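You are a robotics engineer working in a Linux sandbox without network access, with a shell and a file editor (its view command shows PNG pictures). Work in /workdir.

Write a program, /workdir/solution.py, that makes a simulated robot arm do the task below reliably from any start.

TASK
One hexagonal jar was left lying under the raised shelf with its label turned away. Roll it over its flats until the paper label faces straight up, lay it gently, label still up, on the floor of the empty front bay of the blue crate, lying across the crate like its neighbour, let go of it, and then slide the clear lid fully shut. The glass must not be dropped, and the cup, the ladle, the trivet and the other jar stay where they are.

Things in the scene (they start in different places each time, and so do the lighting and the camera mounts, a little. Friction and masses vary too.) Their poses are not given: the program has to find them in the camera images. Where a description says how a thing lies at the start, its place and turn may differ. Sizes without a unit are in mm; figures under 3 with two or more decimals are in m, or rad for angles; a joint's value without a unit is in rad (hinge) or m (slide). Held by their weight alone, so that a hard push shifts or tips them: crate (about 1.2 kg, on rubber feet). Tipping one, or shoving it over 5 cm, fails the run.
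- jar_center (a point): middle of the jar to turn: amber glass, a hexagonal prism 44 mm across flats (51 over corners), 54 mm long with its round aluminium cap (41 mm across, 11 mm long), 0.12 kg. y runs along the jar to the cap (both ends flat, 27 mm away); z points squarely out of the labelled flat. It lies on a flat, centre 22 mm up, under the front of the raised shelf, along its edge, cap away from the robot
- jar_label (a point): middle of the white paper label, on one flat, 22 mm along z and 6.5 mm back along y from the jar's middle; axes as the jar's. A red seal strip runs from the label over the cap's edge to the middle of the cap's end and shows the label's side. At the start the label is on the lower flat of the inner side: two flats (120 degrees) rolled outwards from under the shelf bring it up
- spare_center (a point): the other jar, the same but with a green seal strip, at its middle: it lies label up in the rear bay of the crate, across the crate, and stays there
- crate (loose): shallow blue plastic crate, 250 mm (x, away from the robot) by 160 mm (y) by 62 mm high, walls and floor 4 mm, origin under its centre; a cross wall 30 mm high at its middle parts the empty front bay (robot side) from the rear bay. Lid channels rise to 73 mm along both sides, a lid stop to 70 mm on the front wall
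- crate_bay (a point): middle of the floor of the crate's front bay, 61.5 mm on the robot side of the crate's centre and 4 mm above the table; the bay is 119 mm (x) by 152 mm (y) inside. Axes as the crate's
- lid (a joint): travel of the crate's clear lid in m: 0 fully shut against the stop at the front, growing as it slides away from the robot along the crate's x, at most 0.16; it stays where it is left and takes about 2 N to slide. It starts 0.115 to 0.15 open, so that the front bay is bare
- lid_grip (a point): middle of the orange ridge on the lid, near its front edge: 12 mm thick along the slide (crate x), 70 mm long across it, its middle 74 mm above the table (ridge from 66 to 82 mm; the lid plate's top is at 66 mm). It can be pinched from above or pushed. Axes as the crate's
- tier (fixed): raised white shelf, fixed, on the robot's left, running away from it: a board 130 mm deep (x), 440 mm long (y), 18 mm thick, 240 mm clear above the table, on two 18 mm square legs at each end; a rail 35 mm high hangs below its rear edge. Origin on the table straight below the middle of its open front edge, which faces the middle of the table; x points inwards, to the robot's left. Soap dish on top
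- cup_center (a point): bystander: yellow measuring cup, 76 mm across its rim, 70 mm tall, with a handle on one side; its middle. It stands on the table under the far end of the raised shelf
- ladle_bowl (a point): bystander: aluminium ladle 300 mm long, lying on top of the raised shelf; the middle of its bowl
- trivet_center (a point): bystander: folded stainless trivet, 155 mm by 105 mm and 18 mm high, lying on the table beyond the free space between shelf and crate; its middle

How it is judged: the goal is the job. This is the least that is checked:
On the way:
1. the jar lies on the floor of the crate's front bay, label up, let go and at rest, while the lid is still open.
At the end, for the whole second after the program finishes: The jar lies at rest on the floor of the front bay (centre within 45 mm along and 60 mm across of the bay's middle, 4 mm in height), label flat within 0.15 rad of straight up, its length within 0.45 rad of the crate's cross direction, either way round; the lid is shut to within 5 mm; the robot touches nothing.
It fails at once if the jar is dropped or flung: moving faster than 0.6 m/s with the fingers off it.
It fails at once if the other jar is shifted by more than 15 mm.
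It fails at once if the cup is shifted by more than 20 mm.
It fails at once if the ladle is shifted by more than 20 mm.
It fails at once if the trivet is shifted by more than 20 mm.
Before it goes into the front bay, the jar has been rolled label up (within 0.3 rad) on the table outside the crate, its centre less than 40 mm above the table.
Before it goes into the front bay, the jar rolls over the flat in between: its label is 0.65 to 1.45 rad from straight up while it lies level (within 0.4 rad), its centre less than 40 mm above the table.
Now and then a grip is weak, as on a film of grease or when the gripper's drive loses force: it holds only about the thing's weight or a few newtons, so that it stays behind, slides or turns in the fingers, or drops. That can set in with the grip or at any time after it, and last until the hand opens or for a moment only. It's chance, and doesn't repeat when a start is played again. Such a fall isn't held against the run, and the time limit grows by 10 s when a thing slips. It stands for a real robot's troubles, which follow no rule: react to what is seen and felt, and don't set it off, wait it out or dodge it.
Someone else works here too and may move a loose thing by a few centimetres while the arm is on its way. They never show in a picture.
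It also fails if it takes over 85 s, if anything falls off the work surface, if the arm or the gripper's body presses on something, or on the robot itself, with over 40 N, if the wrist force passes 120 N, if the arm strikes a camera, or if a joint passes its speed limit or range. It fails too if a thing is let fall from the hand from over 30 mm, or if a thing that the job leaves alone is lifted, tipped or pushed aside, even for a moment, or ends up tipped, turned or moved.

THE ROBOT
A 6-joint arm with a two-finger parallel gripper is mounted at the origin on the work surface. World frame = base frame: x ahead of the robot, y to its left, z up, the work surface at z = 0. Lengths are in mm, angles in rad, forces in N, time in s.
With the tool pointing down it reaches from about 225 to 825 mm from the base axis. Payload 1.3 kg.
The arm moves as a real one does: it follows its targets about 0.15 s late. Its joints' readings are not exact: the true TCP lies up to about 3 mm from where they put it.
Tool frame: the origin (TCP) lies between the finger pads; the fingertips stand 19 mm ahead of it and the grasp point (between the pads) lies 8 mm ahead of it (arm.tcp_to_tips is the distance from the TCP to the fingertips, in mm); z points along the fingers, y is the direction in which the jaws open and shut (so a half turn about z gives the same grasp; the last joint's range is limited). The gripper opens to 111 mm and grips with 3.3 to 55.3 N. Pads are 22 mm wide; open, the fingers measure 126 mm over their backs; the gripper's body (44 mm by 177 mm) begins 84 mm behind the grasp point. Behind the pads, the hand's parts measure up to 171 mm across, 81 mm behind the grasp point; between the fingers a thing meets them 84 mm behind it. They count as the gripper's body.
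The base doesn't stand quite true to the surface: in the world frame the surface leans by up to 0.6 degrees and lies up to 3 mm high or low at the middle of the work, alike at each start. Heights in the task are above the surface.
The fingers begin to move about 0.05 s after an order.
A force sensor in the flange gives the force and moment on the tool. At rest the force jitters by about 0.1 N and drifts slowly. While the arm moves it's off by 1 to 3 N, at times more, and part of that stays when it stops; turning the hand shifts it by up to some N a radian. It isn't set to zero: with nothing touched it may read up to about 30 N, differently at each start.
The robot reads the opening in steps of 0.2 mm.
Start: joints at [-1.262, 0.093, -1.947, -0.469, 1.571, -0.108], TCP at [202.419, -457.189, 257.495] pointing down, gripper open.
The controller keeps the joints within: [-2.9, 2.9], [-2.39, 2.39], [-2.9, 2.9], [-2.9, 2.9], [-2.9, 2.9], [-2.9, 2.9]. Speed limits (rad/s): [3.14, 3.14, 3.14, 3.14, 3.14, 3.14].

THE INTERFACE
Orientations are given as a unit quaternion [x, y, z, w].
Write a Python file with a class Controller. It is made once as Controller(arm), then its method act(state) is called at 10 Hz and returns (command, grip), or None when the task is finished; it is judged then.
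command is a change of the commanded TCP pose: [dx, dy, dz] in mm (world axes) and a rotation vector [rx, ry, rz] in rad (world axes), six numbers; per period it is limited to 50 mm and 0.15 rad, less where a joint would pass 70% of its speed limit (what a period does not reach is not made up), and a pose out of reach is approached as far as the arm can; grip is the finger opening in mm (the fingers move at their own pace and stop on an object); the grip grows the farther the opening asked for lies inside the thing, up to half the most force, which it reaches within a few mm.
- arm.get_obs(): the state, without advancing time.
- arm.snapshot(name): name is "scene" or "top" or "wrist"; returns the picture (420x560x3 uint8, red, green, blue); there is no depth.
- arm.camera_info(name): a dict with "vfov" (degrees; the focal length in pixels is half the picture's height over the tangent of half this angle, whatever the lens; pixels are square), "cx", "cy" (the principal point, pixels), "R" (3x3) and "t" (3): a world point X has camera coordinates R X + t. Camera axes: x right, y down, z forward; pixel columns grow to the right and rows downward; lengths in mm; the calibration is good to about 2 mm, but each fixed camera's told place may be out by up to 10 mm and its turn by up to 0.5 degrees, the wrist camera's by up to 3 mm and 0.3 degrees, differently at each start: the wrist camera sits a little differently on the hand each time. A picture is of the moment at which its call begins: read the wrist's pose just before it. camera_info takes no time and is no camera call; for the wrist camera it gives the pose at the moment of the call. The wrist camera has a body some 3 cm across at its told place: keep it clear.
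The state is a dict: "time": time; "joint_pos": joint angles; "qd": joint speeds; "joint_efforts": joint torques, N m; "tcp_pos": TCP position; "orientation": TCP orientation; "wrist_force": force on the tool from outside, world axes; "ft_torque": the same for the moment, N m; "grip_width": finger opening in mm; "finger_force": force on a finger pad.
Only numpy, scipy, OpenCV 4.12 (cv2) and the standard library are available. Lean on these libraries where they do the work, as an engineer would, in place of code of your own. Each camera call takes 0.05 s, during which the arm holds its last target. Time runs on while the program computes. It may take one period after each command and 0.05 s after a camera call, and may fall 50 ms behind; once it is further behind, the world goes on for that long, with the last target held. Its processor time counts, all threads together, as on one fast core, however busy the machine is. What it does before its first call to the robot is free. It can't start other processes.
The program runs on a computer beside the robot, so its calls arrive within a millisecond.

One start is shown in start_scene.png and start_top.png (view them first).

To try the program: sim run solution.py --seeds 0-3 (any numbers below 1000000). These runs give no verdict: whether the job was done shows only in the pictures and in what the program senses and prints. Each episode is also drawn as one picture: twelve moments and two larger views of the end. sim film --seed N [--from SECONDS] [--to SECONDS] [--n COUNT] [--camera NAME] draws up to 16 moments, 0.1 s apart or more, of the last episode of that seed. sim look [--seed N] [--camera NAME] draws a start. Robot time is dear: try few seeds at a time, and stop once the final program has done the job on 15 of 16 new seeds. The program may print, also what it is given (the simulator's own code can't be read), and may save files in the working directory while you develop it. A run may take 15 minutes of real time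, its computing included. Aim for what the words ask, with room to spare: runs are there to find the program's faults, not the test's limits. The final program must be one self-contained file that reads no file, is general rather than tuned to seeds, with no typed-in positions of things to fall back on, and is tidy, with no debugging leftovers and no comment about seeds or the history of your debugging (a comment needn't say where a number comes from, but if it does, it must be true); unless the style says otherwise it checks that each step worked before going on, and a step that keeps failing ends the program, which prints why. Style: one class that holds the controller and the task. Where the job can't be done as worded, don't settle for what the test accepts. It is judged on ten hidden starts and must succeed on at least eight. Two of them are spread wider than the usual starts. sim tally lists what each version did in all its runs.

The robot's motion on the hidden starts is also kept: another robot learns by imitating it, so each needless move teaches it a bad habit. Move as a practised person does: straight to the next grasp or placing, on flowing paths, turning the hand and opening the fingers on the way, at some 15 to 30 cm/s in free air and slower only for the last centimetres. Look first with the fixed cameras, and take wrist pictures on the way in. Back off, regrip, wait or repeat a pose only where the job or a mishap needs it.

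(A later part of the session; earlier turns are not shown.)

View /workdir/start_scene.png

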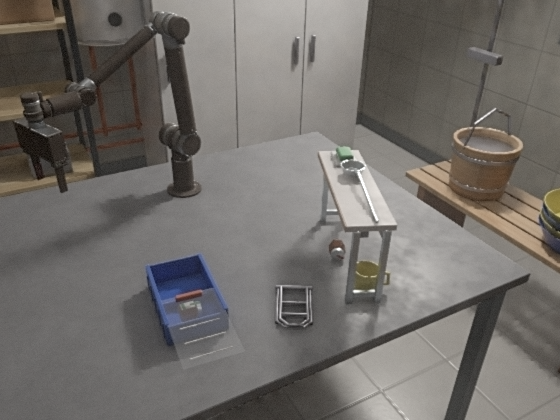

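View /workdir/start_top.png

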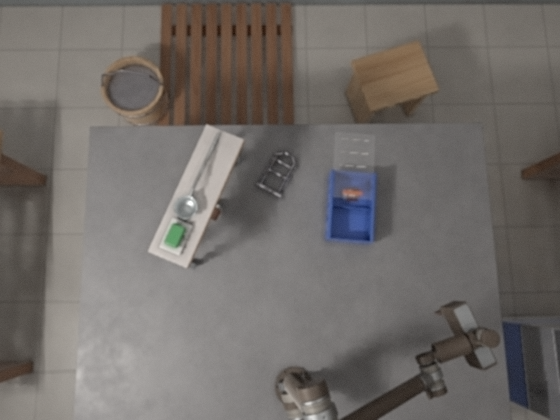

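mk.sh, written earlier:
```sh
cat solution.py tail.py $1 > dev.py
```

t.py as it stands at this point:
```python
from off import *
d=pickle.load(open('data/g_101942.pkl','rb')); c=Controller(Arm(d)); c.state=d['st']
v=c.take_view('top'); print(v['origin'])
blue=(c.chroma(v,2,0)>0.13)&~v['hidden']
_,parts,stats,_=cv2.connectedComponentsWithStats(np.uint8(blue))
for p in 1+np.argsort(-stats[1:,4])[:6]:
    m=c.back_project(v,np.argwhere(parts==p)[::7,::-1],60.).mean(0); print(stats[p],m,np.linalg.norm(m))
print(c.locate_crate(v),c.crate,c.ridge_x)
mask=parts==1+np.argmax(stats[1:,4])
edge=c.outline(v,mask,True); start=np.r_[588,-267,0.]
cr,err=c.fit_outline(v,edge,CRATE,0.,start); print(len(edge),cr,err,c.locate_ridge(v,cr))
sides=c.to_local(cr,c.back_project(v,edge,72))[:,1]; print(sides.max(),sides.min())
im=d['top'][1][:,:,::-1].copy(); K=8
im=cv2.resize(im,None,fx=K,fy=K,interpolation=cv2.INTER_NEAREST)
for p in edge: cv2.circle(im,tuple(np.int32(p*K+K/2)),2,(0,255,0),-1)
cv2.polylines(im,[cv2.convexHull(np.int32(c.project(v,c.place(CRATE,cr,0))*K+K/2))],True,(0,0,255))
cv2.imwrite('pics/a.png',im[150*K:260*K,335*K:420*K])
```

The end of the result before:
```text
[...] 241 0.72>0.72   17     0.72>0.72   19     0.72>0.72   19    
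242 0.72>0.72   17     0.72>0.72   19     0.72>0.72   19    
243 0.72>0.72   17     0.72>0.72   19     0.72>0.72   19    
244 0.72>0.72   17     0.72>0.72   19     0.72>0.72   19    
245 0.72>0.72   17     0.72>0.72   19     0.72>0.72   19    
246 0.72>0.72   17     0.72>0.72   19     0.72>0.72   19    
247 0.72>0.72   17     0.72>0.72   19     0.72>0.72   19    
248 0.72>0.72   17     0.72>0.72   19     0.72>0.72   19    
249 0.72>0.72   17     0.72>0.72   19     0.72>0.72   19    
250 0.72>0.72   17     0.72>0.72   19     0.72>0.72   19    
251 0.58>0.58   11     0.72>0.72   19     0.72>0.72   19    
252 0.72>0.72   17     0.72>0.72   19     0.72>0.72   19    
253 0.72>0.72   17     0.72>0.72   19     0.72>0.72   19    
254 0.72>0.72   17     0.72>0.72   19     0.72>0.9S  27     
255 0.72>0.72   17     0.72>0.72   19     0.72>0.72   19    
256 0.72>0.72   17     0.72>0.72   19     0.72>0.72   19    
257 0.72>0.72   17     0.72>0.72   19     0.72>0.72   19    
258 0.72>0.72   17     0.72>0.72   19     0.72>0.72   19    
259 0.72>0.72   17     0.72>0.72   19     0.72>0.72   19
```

```bash
cd /workdir; sh mk.sh && sim run dev.py --seeds 105,225,240,251 | tee out.txt | grep -v drawn; python3 audit.py $(grep tag out.txt | awk '{print $2}'); sim tally | tail -2;  python3 show.py 47205 l 3.8 6 | cut -c1-200
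```

```text
seed 105: ran (24.08 s, 0.13 s of it while the program computed)
  peaks (forces smoothed over 0.04 s; joint_speed as a share of its limit): {'wrist_N': 12.25, 'joint_speed': 0.43}
  printed:
    tag 101942
      3.2 s  plan draw out [ 0.07  0.72 84.  ] jar [586.81 288.95   0.07] label -2
      7.6 s  plan roll [ 0.02 -0.45 84.  ] jar [544.   -23.44   0.02] label -2
     11.2 s  plan roll [ 0.02 -0.67 84.  ] jar [546.52 -53.93   0.02] label -1
     18.5 s  The jar lies label up in the front bay.
     22.7 s  The lid is shut.
seed 225: ran (24.23 s, 0.13 s of it while the program computed)
  peaks (forces smoothed over 0.04 s; joint_speed as a share of its limit): {'wrist_N': 11.82, 'joint_speed': 0.61}
  printed:
    tag 49836
      2.9 s  plan draw out [-0.03  0.72 84.  ] jar [567.81 231.58  -0.03] label -2
      7.4 s  plan roll [-1.04 -0.45 84.  ] jar [563.29  26.09  -1.04] label -2
     11.0 s  plan roll [-1.07 -0.67 84.  ] jar [544.67   3.64  -1.07] label -1
     19.1 s  The jar lies label up in the front bay.
     22.9 s  The lid is shut.
seed 240: ran (25.64 s, 0.09 s of it while the program computed)
  peaks (forces smoothed over 0.04 s; joint_speed as a share of its limit): {'wrist_N': 7.2, 'joint_speed': 0.56}
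  printed:
    tag 47205
      2.9 s  plan draw out [ 0.22  0.9  84.  ] jar [652.93 151.13   0.22] label -2
      9.5 s  plan roll [-1.58 -0.45 84.  ] jar [ 392.71 -487.14   -1.58] label -2
     13.3 s  plan roll [-1.61 -0.67 84.  ] jar [ 362.92 -492.18   -1.61] label -1
     20.4 s  The jar lies label up in the front bay.
     24.3 s  The lid is shut.
seed 251: ran (23.62 s, 0.12 s of it while the program computed)
  peaks (forces smoothed over 0.04 s; joint_speed as a share of its limit): {'wrist_N': 11.12, 'joint_speed': 0.53}
  printed:
    tag 74521
      3.1 s  plan draw out [-0.32  0.72 84.  ] jar [423.56 318.36  -0.32] label -2
      7.1 s  plan roll [-0.18 -0.45 84.  ] jar [396.89  58.84  -0.18] label -2
     10.7 s  plan roll [-0.19 -0.67 84.  ] jar [395.93  28.87  -0.19] label -1
     17.9 s  The jar lies label up in the front bay.
     22.3 s  The lid is shut.
4 run
101942 T22.7 cam 30 hand 30 legs 99 qmax [1.26 0.84 2.5  1.62 2.29 2.14] ff 28-28 
    jar0 [-11. -41.] jarmoved 2 bay [ 0. -5.] top-wrist [ 7. 14.] shove [-1.2  0.7] ridge -102.0 miss []
49836 T22.9 cam 29 hand 29 legs 52 qmax [1.26 1.   2.49 2.28 2.29 1.71] ff 28-28 
    jar0 [-67. -33.] jarmoved 2 bay [ 2. -3.] top-wrist [4. 3.] shove [ 0.7 -0.2] ridge -101.0 miss []
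47205 T24.3 cam 46 hand 46 legs 73 qmax [1.26 1.   2.51 2.   2.46 2.3 ] ff 27-28 
    jar0 [ 31. -27.] jarmoved 3 bay [-3. -3.] top-wrist [-12.  -6.] shove [-2.2  0.3] ridge -102.5 miss []
74521 T22.3 cam 26 hand 26 legs 104 qmax [1.26 0.98 2.72 2.31 2.28 1.84] ff 16-28 
    jar0 [  2. -25.] jarmoved 3 bay [ 3. -3.] top-wrist [-4.  1.] shove [-1.9 -0. ] ridge -101.5 miss [('c', 15.8)]
version 14, dev.py: 4 runs, on seeds 105,225,240,251; peak wrist force 12 N, highest fall 0 mm, largest shift of a thing to be left alone 4 mm
The program as it stands hasn't run.
 3.84 stow_jar/take_jar/move             669 66 82 0.24 0.90 | -8.7 53.0 -29.5 | F 14.3 -1.4 -2.4 | w 83.9 f 0.0
 3.99 stow_jar/take_jar/move             666 87 74 0.25 0.90 | -7.4 43.6 -31.8 | F 14.0 -0.3 -3.4 | w 83.9 f 0.0
 4.09 stow_jar/take_jar/move             664 98 69 0.25 0.90 | -7.8 44.1 -36.4 | F 13.6 -0.3 -0.9 | w 83.9 f 0.0
 4.19 stow_jar/take_jar/move             662 108 61 0.25 0.90 | -7.9 45.5 -38.7 | F 15.4 0.3 -1.8 | w 83.9 f 0.0
 4.29 stow_jar/take_jar/settle           661 118 52 0.26 0.90 | -6.5 35.3 -30.0 | F 14.7 -0.4 -1.3 | w 83.9 f 0.0
 4.39 stow_jar/take_jar/settle           659 128 42 0.26 0.90 | -4.7 24.6 -20.2 | F 13.3 0.5 -1.8 | w 83.9 f 0.0
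 4.49 stow_jar/take_jar/settle           657 139 33 0.26 0.90 | -2.7 14.1 -11.3 | F 12.8 0.1 -1.8 | w 83.9 f 0.0
 4.59 stow_jar/take_jar/settle           656 148 27 0.26 0.90 | -0.9 4.7 -5.0 | F 14.1 0.5 -1.5 | w 83.9 f 0.0
 4.74 stow_jar/take_jar/wait_for_fingers 654 155 23 0.27 0.90 | 0.5 -2.2 -1.0 | F 13.4 -0.1 -1.4 | w 83.9 f 0.0
 4.84 stow_jar/take_jar/wait_for_fingers 655 153 23 0.26 0.90 | -0.4 0.4 -0.6 | F 13.8 -0.4 -0.9 | w 80.5 f 0.0
 4.94 stow_jar/take_jar/wait_for_fingers 655 150 22 0.26 0.90 | -0.9 2.7 -0.4 | F 13.3 0.5 -1.3 | w 66.8 f 0.0
 5.04 stow_jar/shift_to_free_ground/move 656 149 22 0.26 0.90 | 2.2 -15.8 17.9 | F 13.1 -0.5 -1.3 | w 54.0 f 27.6
 5.14 stow_jar/shift_to_free_ground/move 655 150 22 0.26 0.90 | 5.6 -36.7 35.9 | F 14.1 0.9 -2.2 | w 54.0 f 27.6
 5.24 stow_jar/shift_to_free_ground/move 654 151 22 0.26 0.90 | 10.1 -56.7 53.9 | F 14.3 0.1 -0.1 | w 54.0 f 27.6
 5.34 stow_jar/shift_to_free_ground/move 650 148 22 0.27 0.90 | 17.4 -73.7 64.6 | F 14.4 0.2 -3.4 | w 54.0 f 27.6
 5.44 stow_jar/shift_to_free_ground/move 649 140 31 0.28 0.91 | 20.9 -84.4 66.8 | F 13.2 1.4 -4.6 | w 54.0 f 27.6
 5.54 stow_jar/shift_to_free_ground/move 655 120 47 0.27 0.91 | 18.6 -84.1 61.6 | F 13.8 0.4 -2.1 | w 54.0 f 27.6
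 5.64 stow_jar/shift_to_free_ground/move 659 101 63 0.27 0.91 | 17.5 -83.6 57.5 | F 13.5 1.9 -3.3 | w 54.0 f 27.6
 5.74 stow_jar/shift_to_free_ground/move 663 81 76 0.27 0.91 | 0.7 -87.0 44.6 | F 14.5 -0.1 -2.1 | w 54.0 f 27.6
 5.84 stow_jar/shift_to_free_ground/move 666 62 87 0.27 0.91 | -15.8 -90.8 33.1 | F 13.6 0.9 -2.8 | w 54.0 f 27.6
 5.94 stow_jar/shift_to_free_ground/move 667 43 97 0.26 0.91 | -30.5 -94.5 23.2 | F 13.8 0.4 -3.6 | w 54.0 f 27.6
```

```bash
cd /workdir; awk 'length>100' solution.py; sim run solution.py --seeds 108-115 | tee v2.txt | grep -v drawn; sim tally | tail -1
```

```text
seed 108: ran (24.81 s, 0.21 s of it while the program computed)
  peaks (forces smoothed over 0.04 s; joint_speed as a share of its limit): {'wrist_N': 8.34, 'joint_speed': 0.45}
  printed:
     19.3 s  The jar lies label up in the front bay.
     23.5 s  The lid is shut.
seed 109: ran (23.56 s, 0.11 s of it while the program computed)
  peaks (forces smoothed over 0.04 s; joint_speed as a share of its limit): {'wrist_N': 9.05, 'joint_speed': 0.41}
  printed:
     18.0 s  The jar lies label up in the front bay.
     22.2 s  The lid is shut.
seed 110: ran (24.02 s, 0.12 s of it while the program computed)
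  peaks (forces smoothed over 0.04 s; joint_speed as a share of its limit): {'wrist_N': 10.43, 'joint_speed': 0.42}
  printed:
     18.6 s  The jar lies label up in the front bay.
     22.7 s  The lid is shut.
seed 111: ran (23.97 s, 0.12 s of it while the program computed)
  peaks (forces smoothed over 0.04 s; joint_speed as a share of its limit): {'wrist_N': 8.74, 'joint_speed': 0.53}
  printed:
     18.7 s  The jar lies label up in the front bay.
     22.6 s  The lid is shut.
seed 112: ran (23.26 s, 0.21 s of it while the program computed)
  peaks (forces smoothed over 0.04 s; joint_speed as a share of its limit): {'wrist_N': 12.37, 'joint_speed': 0.41}
  printed:
     17.9 s  The jar lies label up in the front bay.
     21.9 s  The lid is shut.
seed 113: ran (24.16 s, 0.11 s of it while the program computed)
  peaks (forces smoothed over 0.04 s; joint_speed as a share of its limit): {'wrist_N': 13.89, 'joint_speed': 0.45}
  printed:
     18.4 s  The jar lies label up in the front bay.
     22.8 s  The lid is shut.
seed 114: ran (27.13 s, 0.08 s of it while the program computed)
  peaks (forces smoothed over 0.04 s; joint_speed as a share of its limit): {'wrist_N': 9.73, 'joint_speed': 0.52}
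  printed:
     21.8 s  The jar lies label up in the front bay.
     25.8 s  The lid is shut.
seed 115: ran (23.35 s, 0.1 s of it while the program computed)
  peaks (forces smoothed over 0.04 s; joint_speed as a share of its limit): {'wrist_N': 12.72, 'joint_speed': 0.48}
  printed:
     17.8 s  The jar lies label up in the front bay.
     22.0 s  The lid is shut.
8 run
version 15, solution.py as it stands: 8 runs, on seeds 108-115; peak wrist force 14 N, highest fall 1 mm, largest shift of a thing to be left alone 3 mm
```

```bash
cd /workdir; sim run solution.py --seeds 116-123 | tee v3.txt | grep -v drawn; sim tally | tail -1; python3 -c "
import cv2,glob;print(cv2.imread(glob.glob('pics/film_*_123.png')[0]).shape)"; grep drawn v3.txt | tail -1
```

```text
seed 116: ran (23.97 s, 0.12 s of it while the program computed)
  peaks (forces smoothed over 0.04 s; joint_speed as a share of its limit): {'wrist_N': 10.3, 'joint_speed': 0.61}
  printed:
     18.1 s  The jar lies label up in the front bay.
     22.6 s  The lid is shut.
seed 117: ran (31.12 s, 0.12 s of it while the program computed)
  peaks (forces smoothed over 0.04 s; joint_speed as a share of its limit): {'wrist_N': 21.8, 'joint_speed': 0.48}
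  printed:
     18.1 s  The hand has met something.
     25.3 s  The jar lies label up in the front bay.
     29.8 s  The lid is shut.
seed 118: ran (23.82 s, 0.12 s of it while the program computed)
  peaks (forces smoothed over 0.04 s; joint_speed as a share of its limit): {'wrist_N': 7.2, 'joint_speed': 0.53}
  printed:
     18.7 s  The jar lies label up in the front bay.
     22.5 s  The lid is shut.
seed 119: ran (22.64 s, 0.14 s of it while the program computed)
  peaks (forces smoothed over 0.04 s; joint_speed as a share of its limit): {'wrist_N': 7.17, 'joint_speed': 0.62}
  printed:
     17.2 s  The jar lies label up in the front bay.
     21.3 s  The lid is shut.
seed 120: ran (22.82 s, 0.22 s of it while the program computed)
  peaks (forces smoothed over 0.04 s; joint_speed as a share of its limit): {'wrist_N': 9.46, 'joint_speed': 0.44}
  printed:
     17.4 s  The jar lies label up in the front bay.
     21.5 s  The lid is shut.
seed 121: ran (23.35 s, 0.1 s of it while the program computed)
  peaks (forces smoothed over 0.04 s; joint_speed as a share of its limit): {'wrist_N': 10.93, 'joint_speed': 0.53}
  printed:
     18.0 s  The jar lies label up in the front bay.
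     22.0 s  The lid is shut.
seed 122: ran (22.93 s, 0.13 s of it while the program computed)
  peaks (forces smoothed over 0.04 s; joint_speed as a share of its limit): {'wrist_N': 9.25, 'joint_speed': 0.44}
  printed:
     17.5 s  The jar lies label up in the front bay.
     21.6 s  The lid is shut.
seed 123: ran (23.5 s, 0.1 s of it while the program computed)
  peaks (forces smoothed over 0.04 s; joint_speed as a share of its limit): {'wrist_N': 8.03, 'joint_speed': 0.44}
  printed:
     17.8 s  The jar lies label up in the front bay.
     22.1 s  The lid is shut.
8 run
version 15, solution.py as it stands: 16 runs, on seeds 108-123; peak wrist force 22 N, highest fall 1 mm, largest shift of a thing to be left alone 3 mm
(1125, 1200, 3)
seed 123 drawn, picture: /workdir/pics/film_77_123.png
```

```bash
cd /workdir; sim film --seed 117 --from 9 --to 24 --n 16 --camera wrist; python3 - <<'E'
import cv2,glob,numpy as np
o=[]
for s in range(108,124):
    im=cv2.imread(sorted(glob.glob(f'pics/film_*_{s}.png'))[-1])[675:].copy(); cv2.putText(im,str(s),(10,70),0,1.3,(0,0,255),3); o.append(cv2.resize(im,None,fx=.55,fy=.55,interpolation=cv2.INTER_AREA))
while len(o)%3:o.append(o[0]*0)
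cv2.imwrite('pics/a.png',np.vstack([np.hstack(o[i:i+3]) for i in range(0,len(o),3)]))
E
```

View /workdir/pics/a.png

```text
picture: /workdir/pics/part_5_117.png
```

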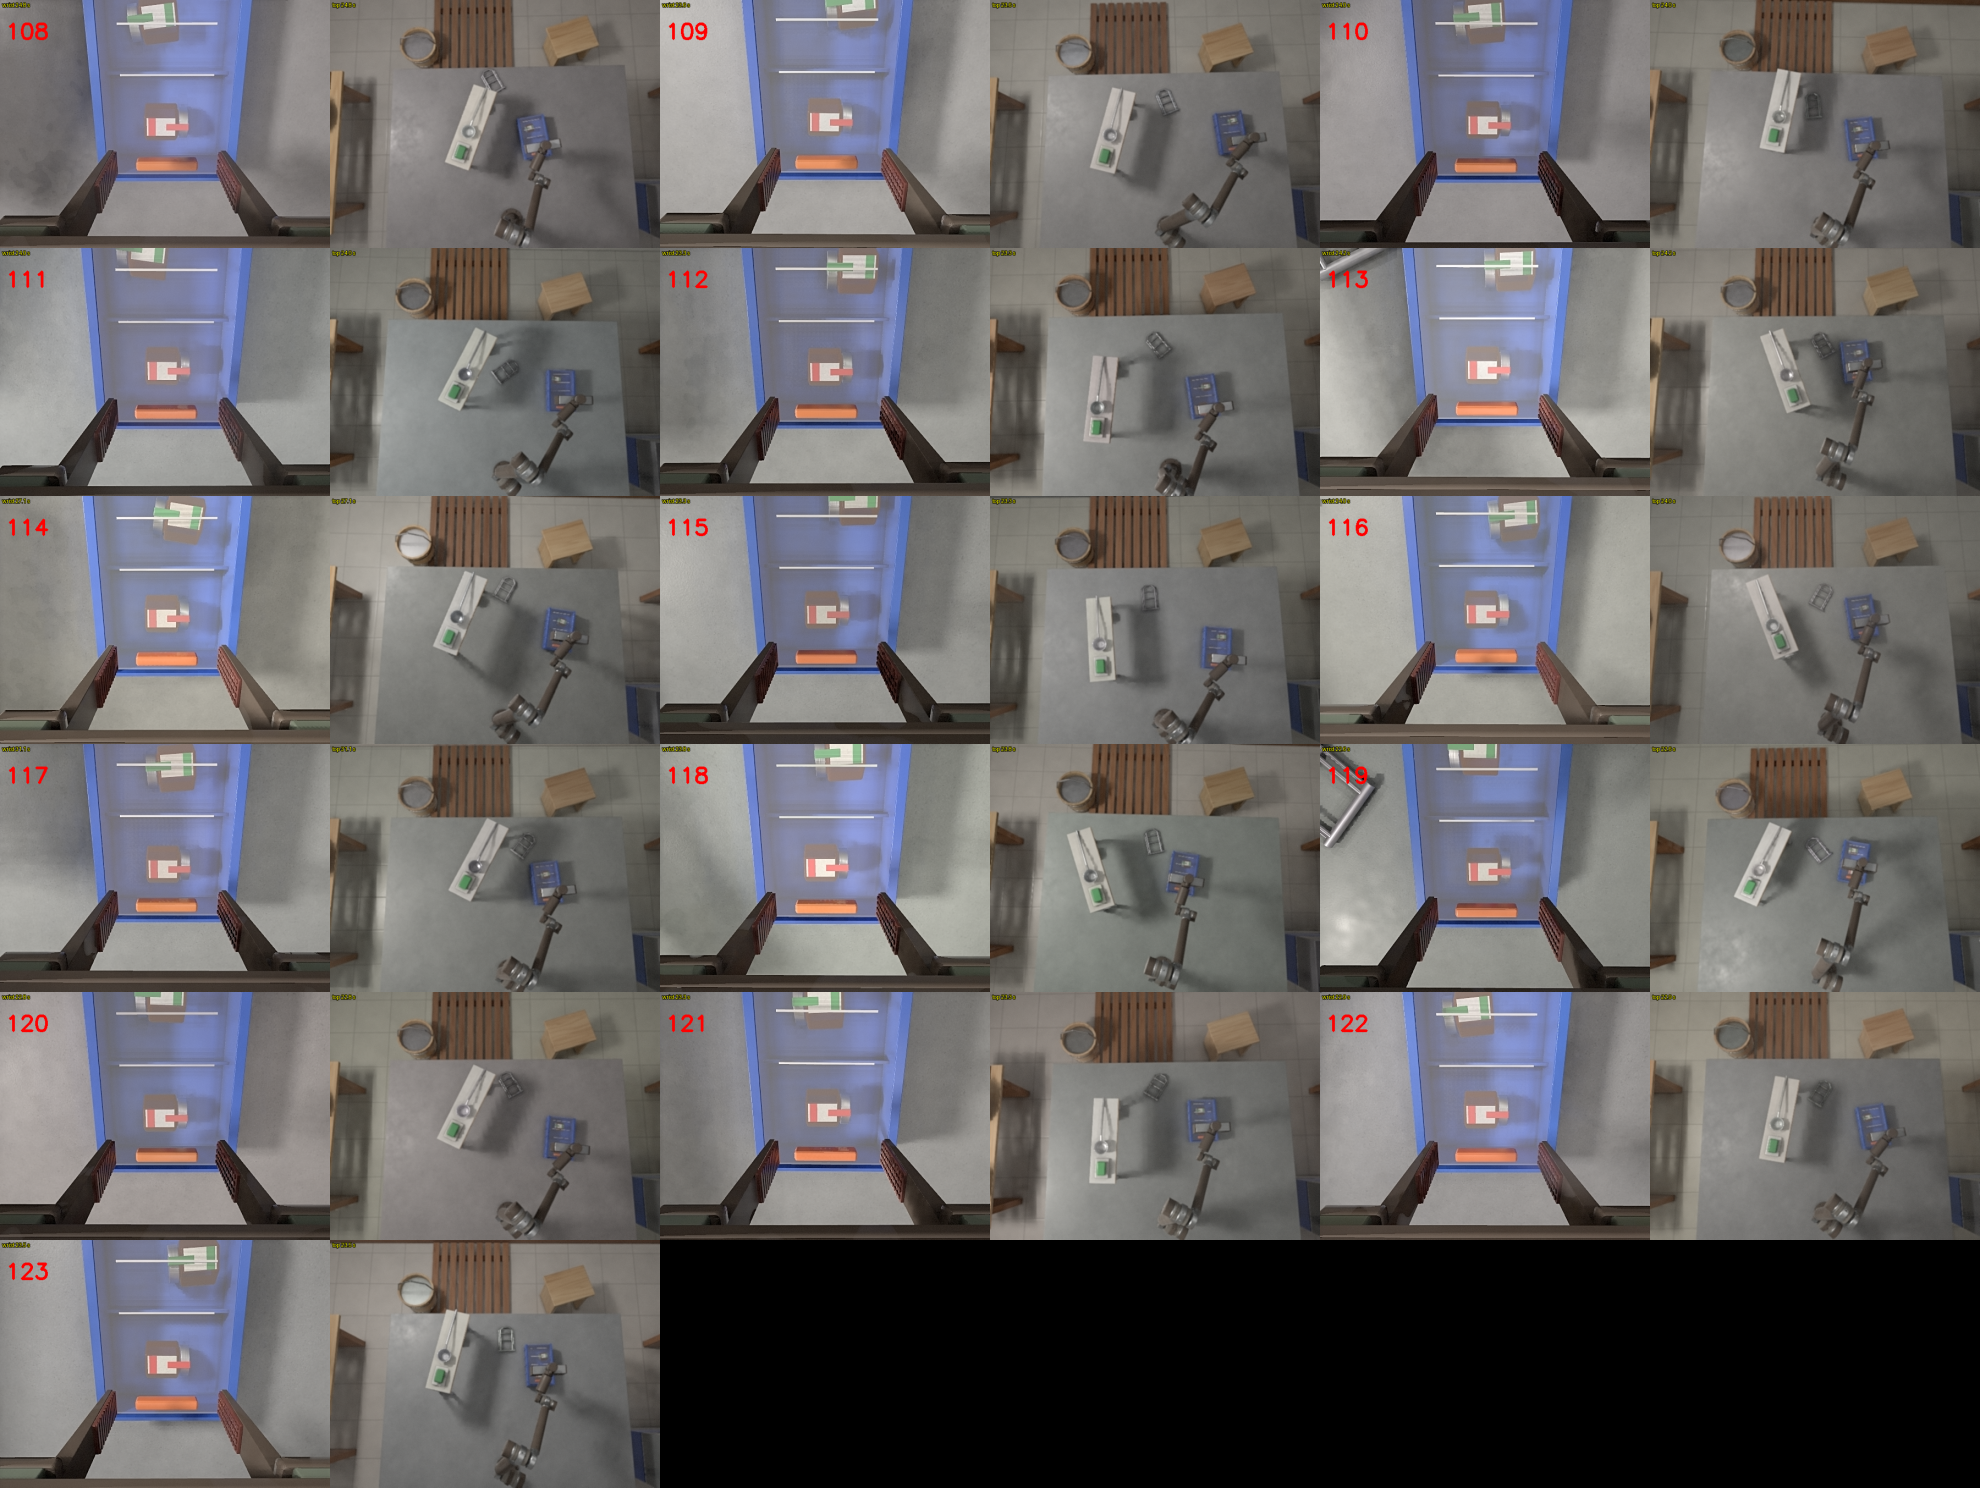

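View /workdir/pics/part_5_117.png

```bash
cd /workdir; sim film --seed 114 --from 7 --to 19 --n 16 --camera wrist; sim film --seed 117 --from 16.5 --to 19.5 --n 12 --camera scene
```

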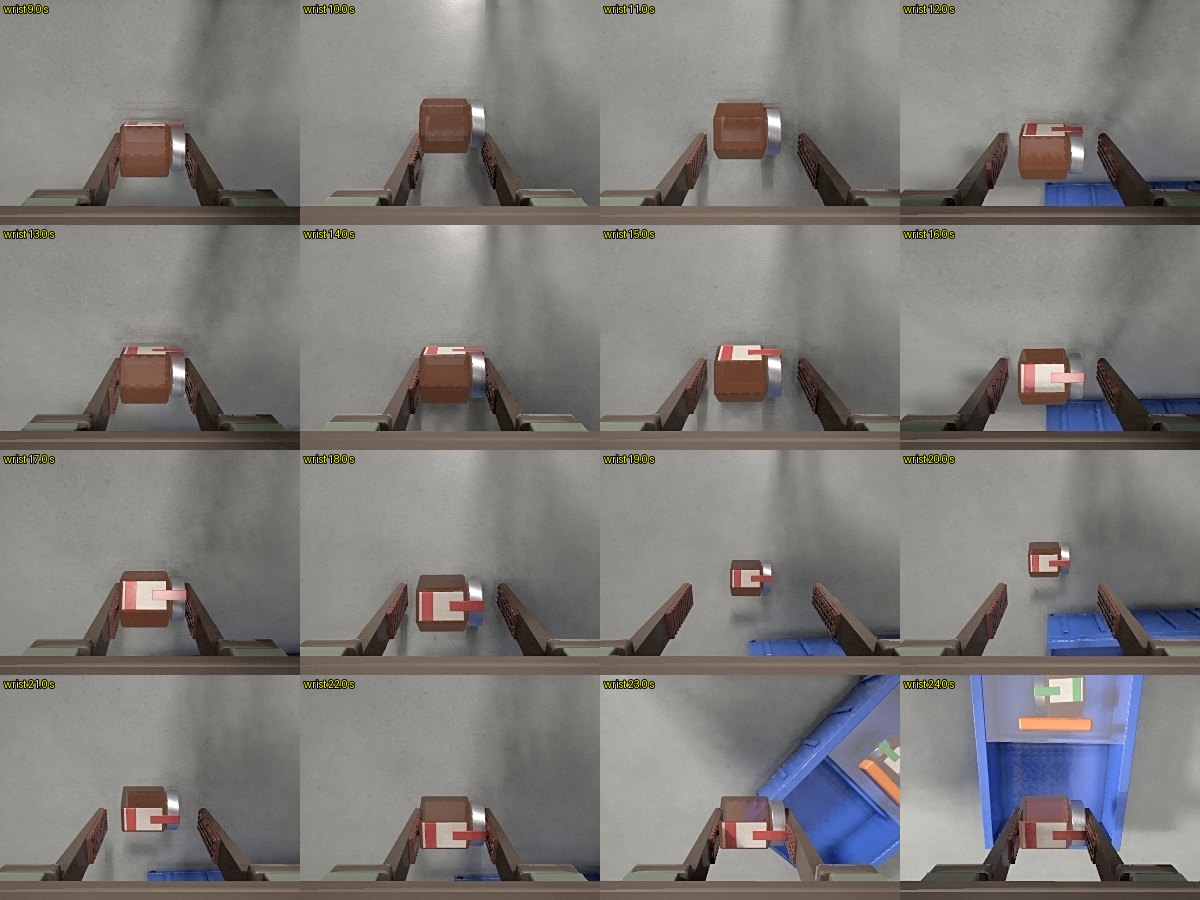

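```text
picture: /workdir/pics/part_6_114.png
picture: /workdir/pics/part_7_117.png
```

View /workdir/pics/part_7_117.png

View /workdir/pics/part_6_114.png

```bash
cd /workdir; sim tally | tail -6; grep -nE "open\(|seed|dbg|print" solution.py
```

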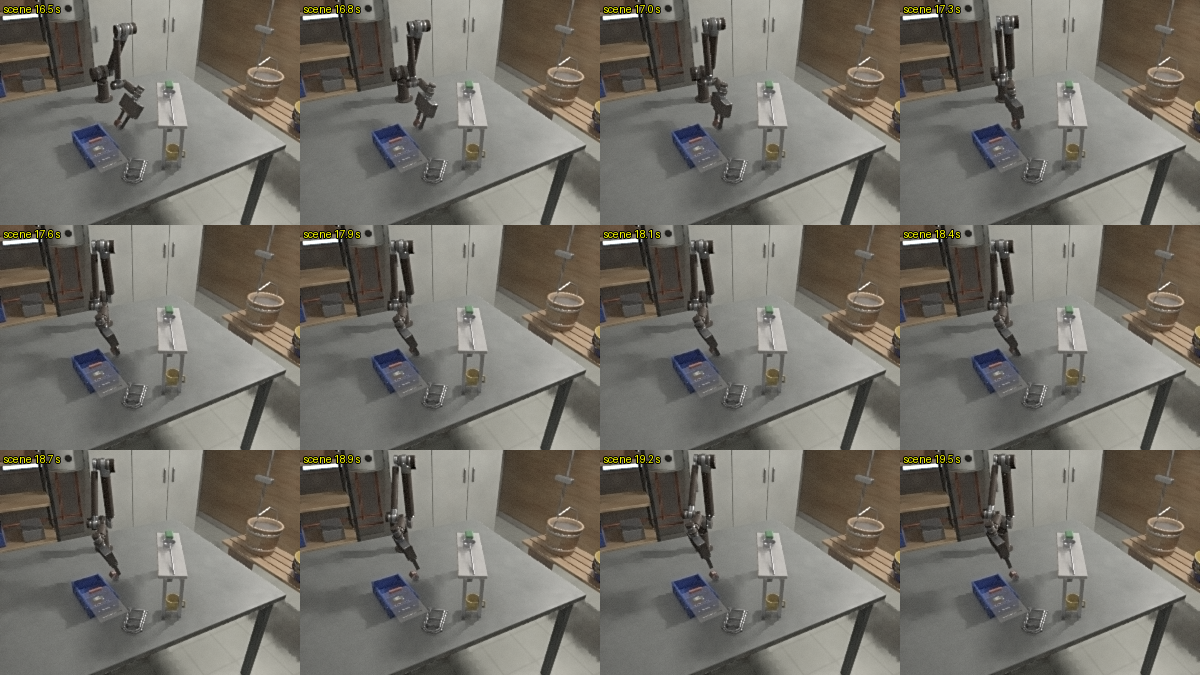

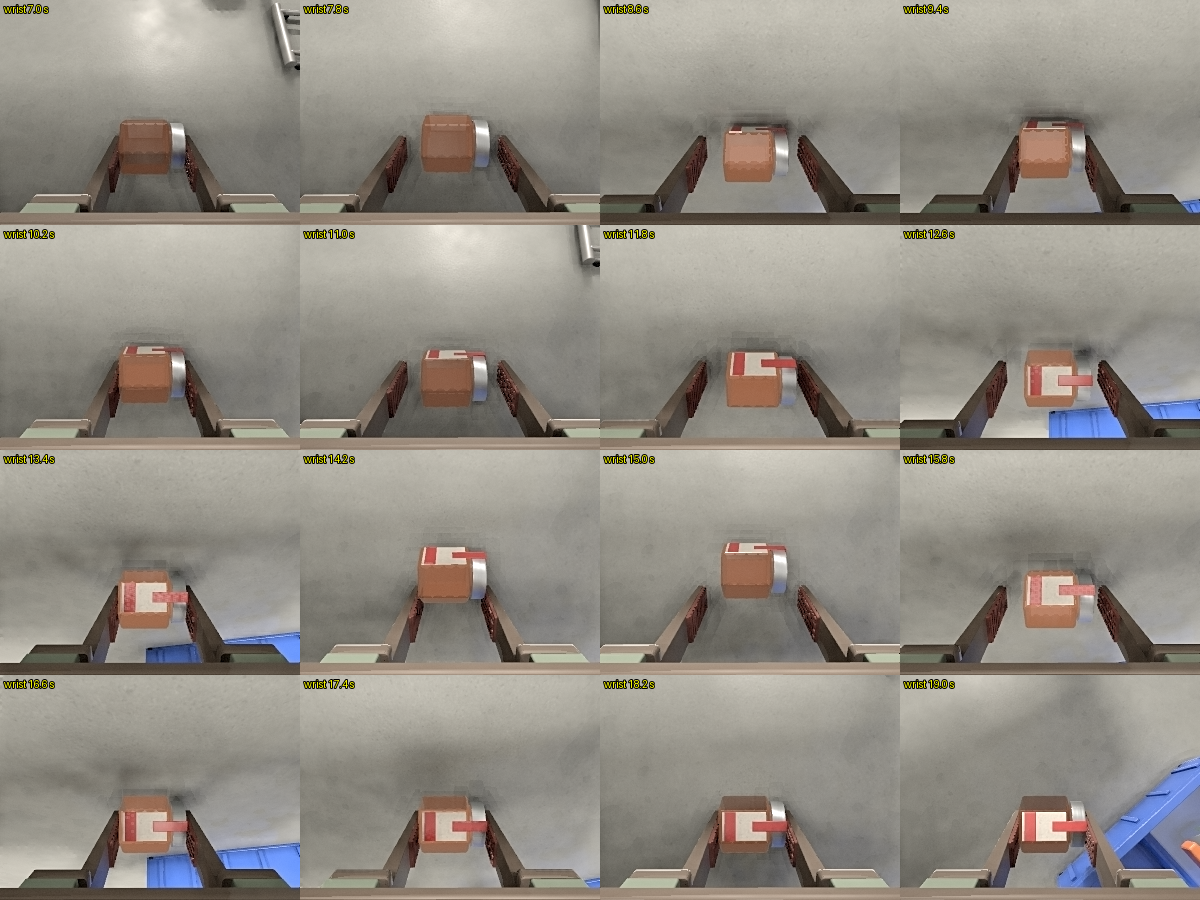

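```text
version 10, dev.py: 5 runs, on seeds 0-2,4,7; peak wrist force 15 N, highest fall 80 mm, largest shift of a thing to be left alone 8 mm
version 11, dev.py: 4 runs, on seeds 20-23; peak wrist force 12 N, highest fall 1 mm, largest shift of a thing to be left alone 4 mm
version 12, solution.py: 8 runs, on seeds 100-107; peak wrist force 16 N, highest fall 0 mm, largest shift of a thing to be left alone 4 mm
version 13, dev.py: 4 runs, on seeds 202,237,240,253; peak wrist force 20 N, highest fall 0 mm, largest shift of a thing to be left alone 10 mm
version 14, dev.py: 4 runs, on seeds 105,225,240,251; peak wrist force 12 N, highest fall 0 mm, largest shift of a thing to be left alone 4 mm
version 15, solution.py as it stands: 16 runs, on seeds 108-123; peak wrist force 22 N, highest fall 1 mm, largest shift of a thing to be left alone 3 mm
107:        print(f"{self.state['time']:5.1f} s  {text}")
```

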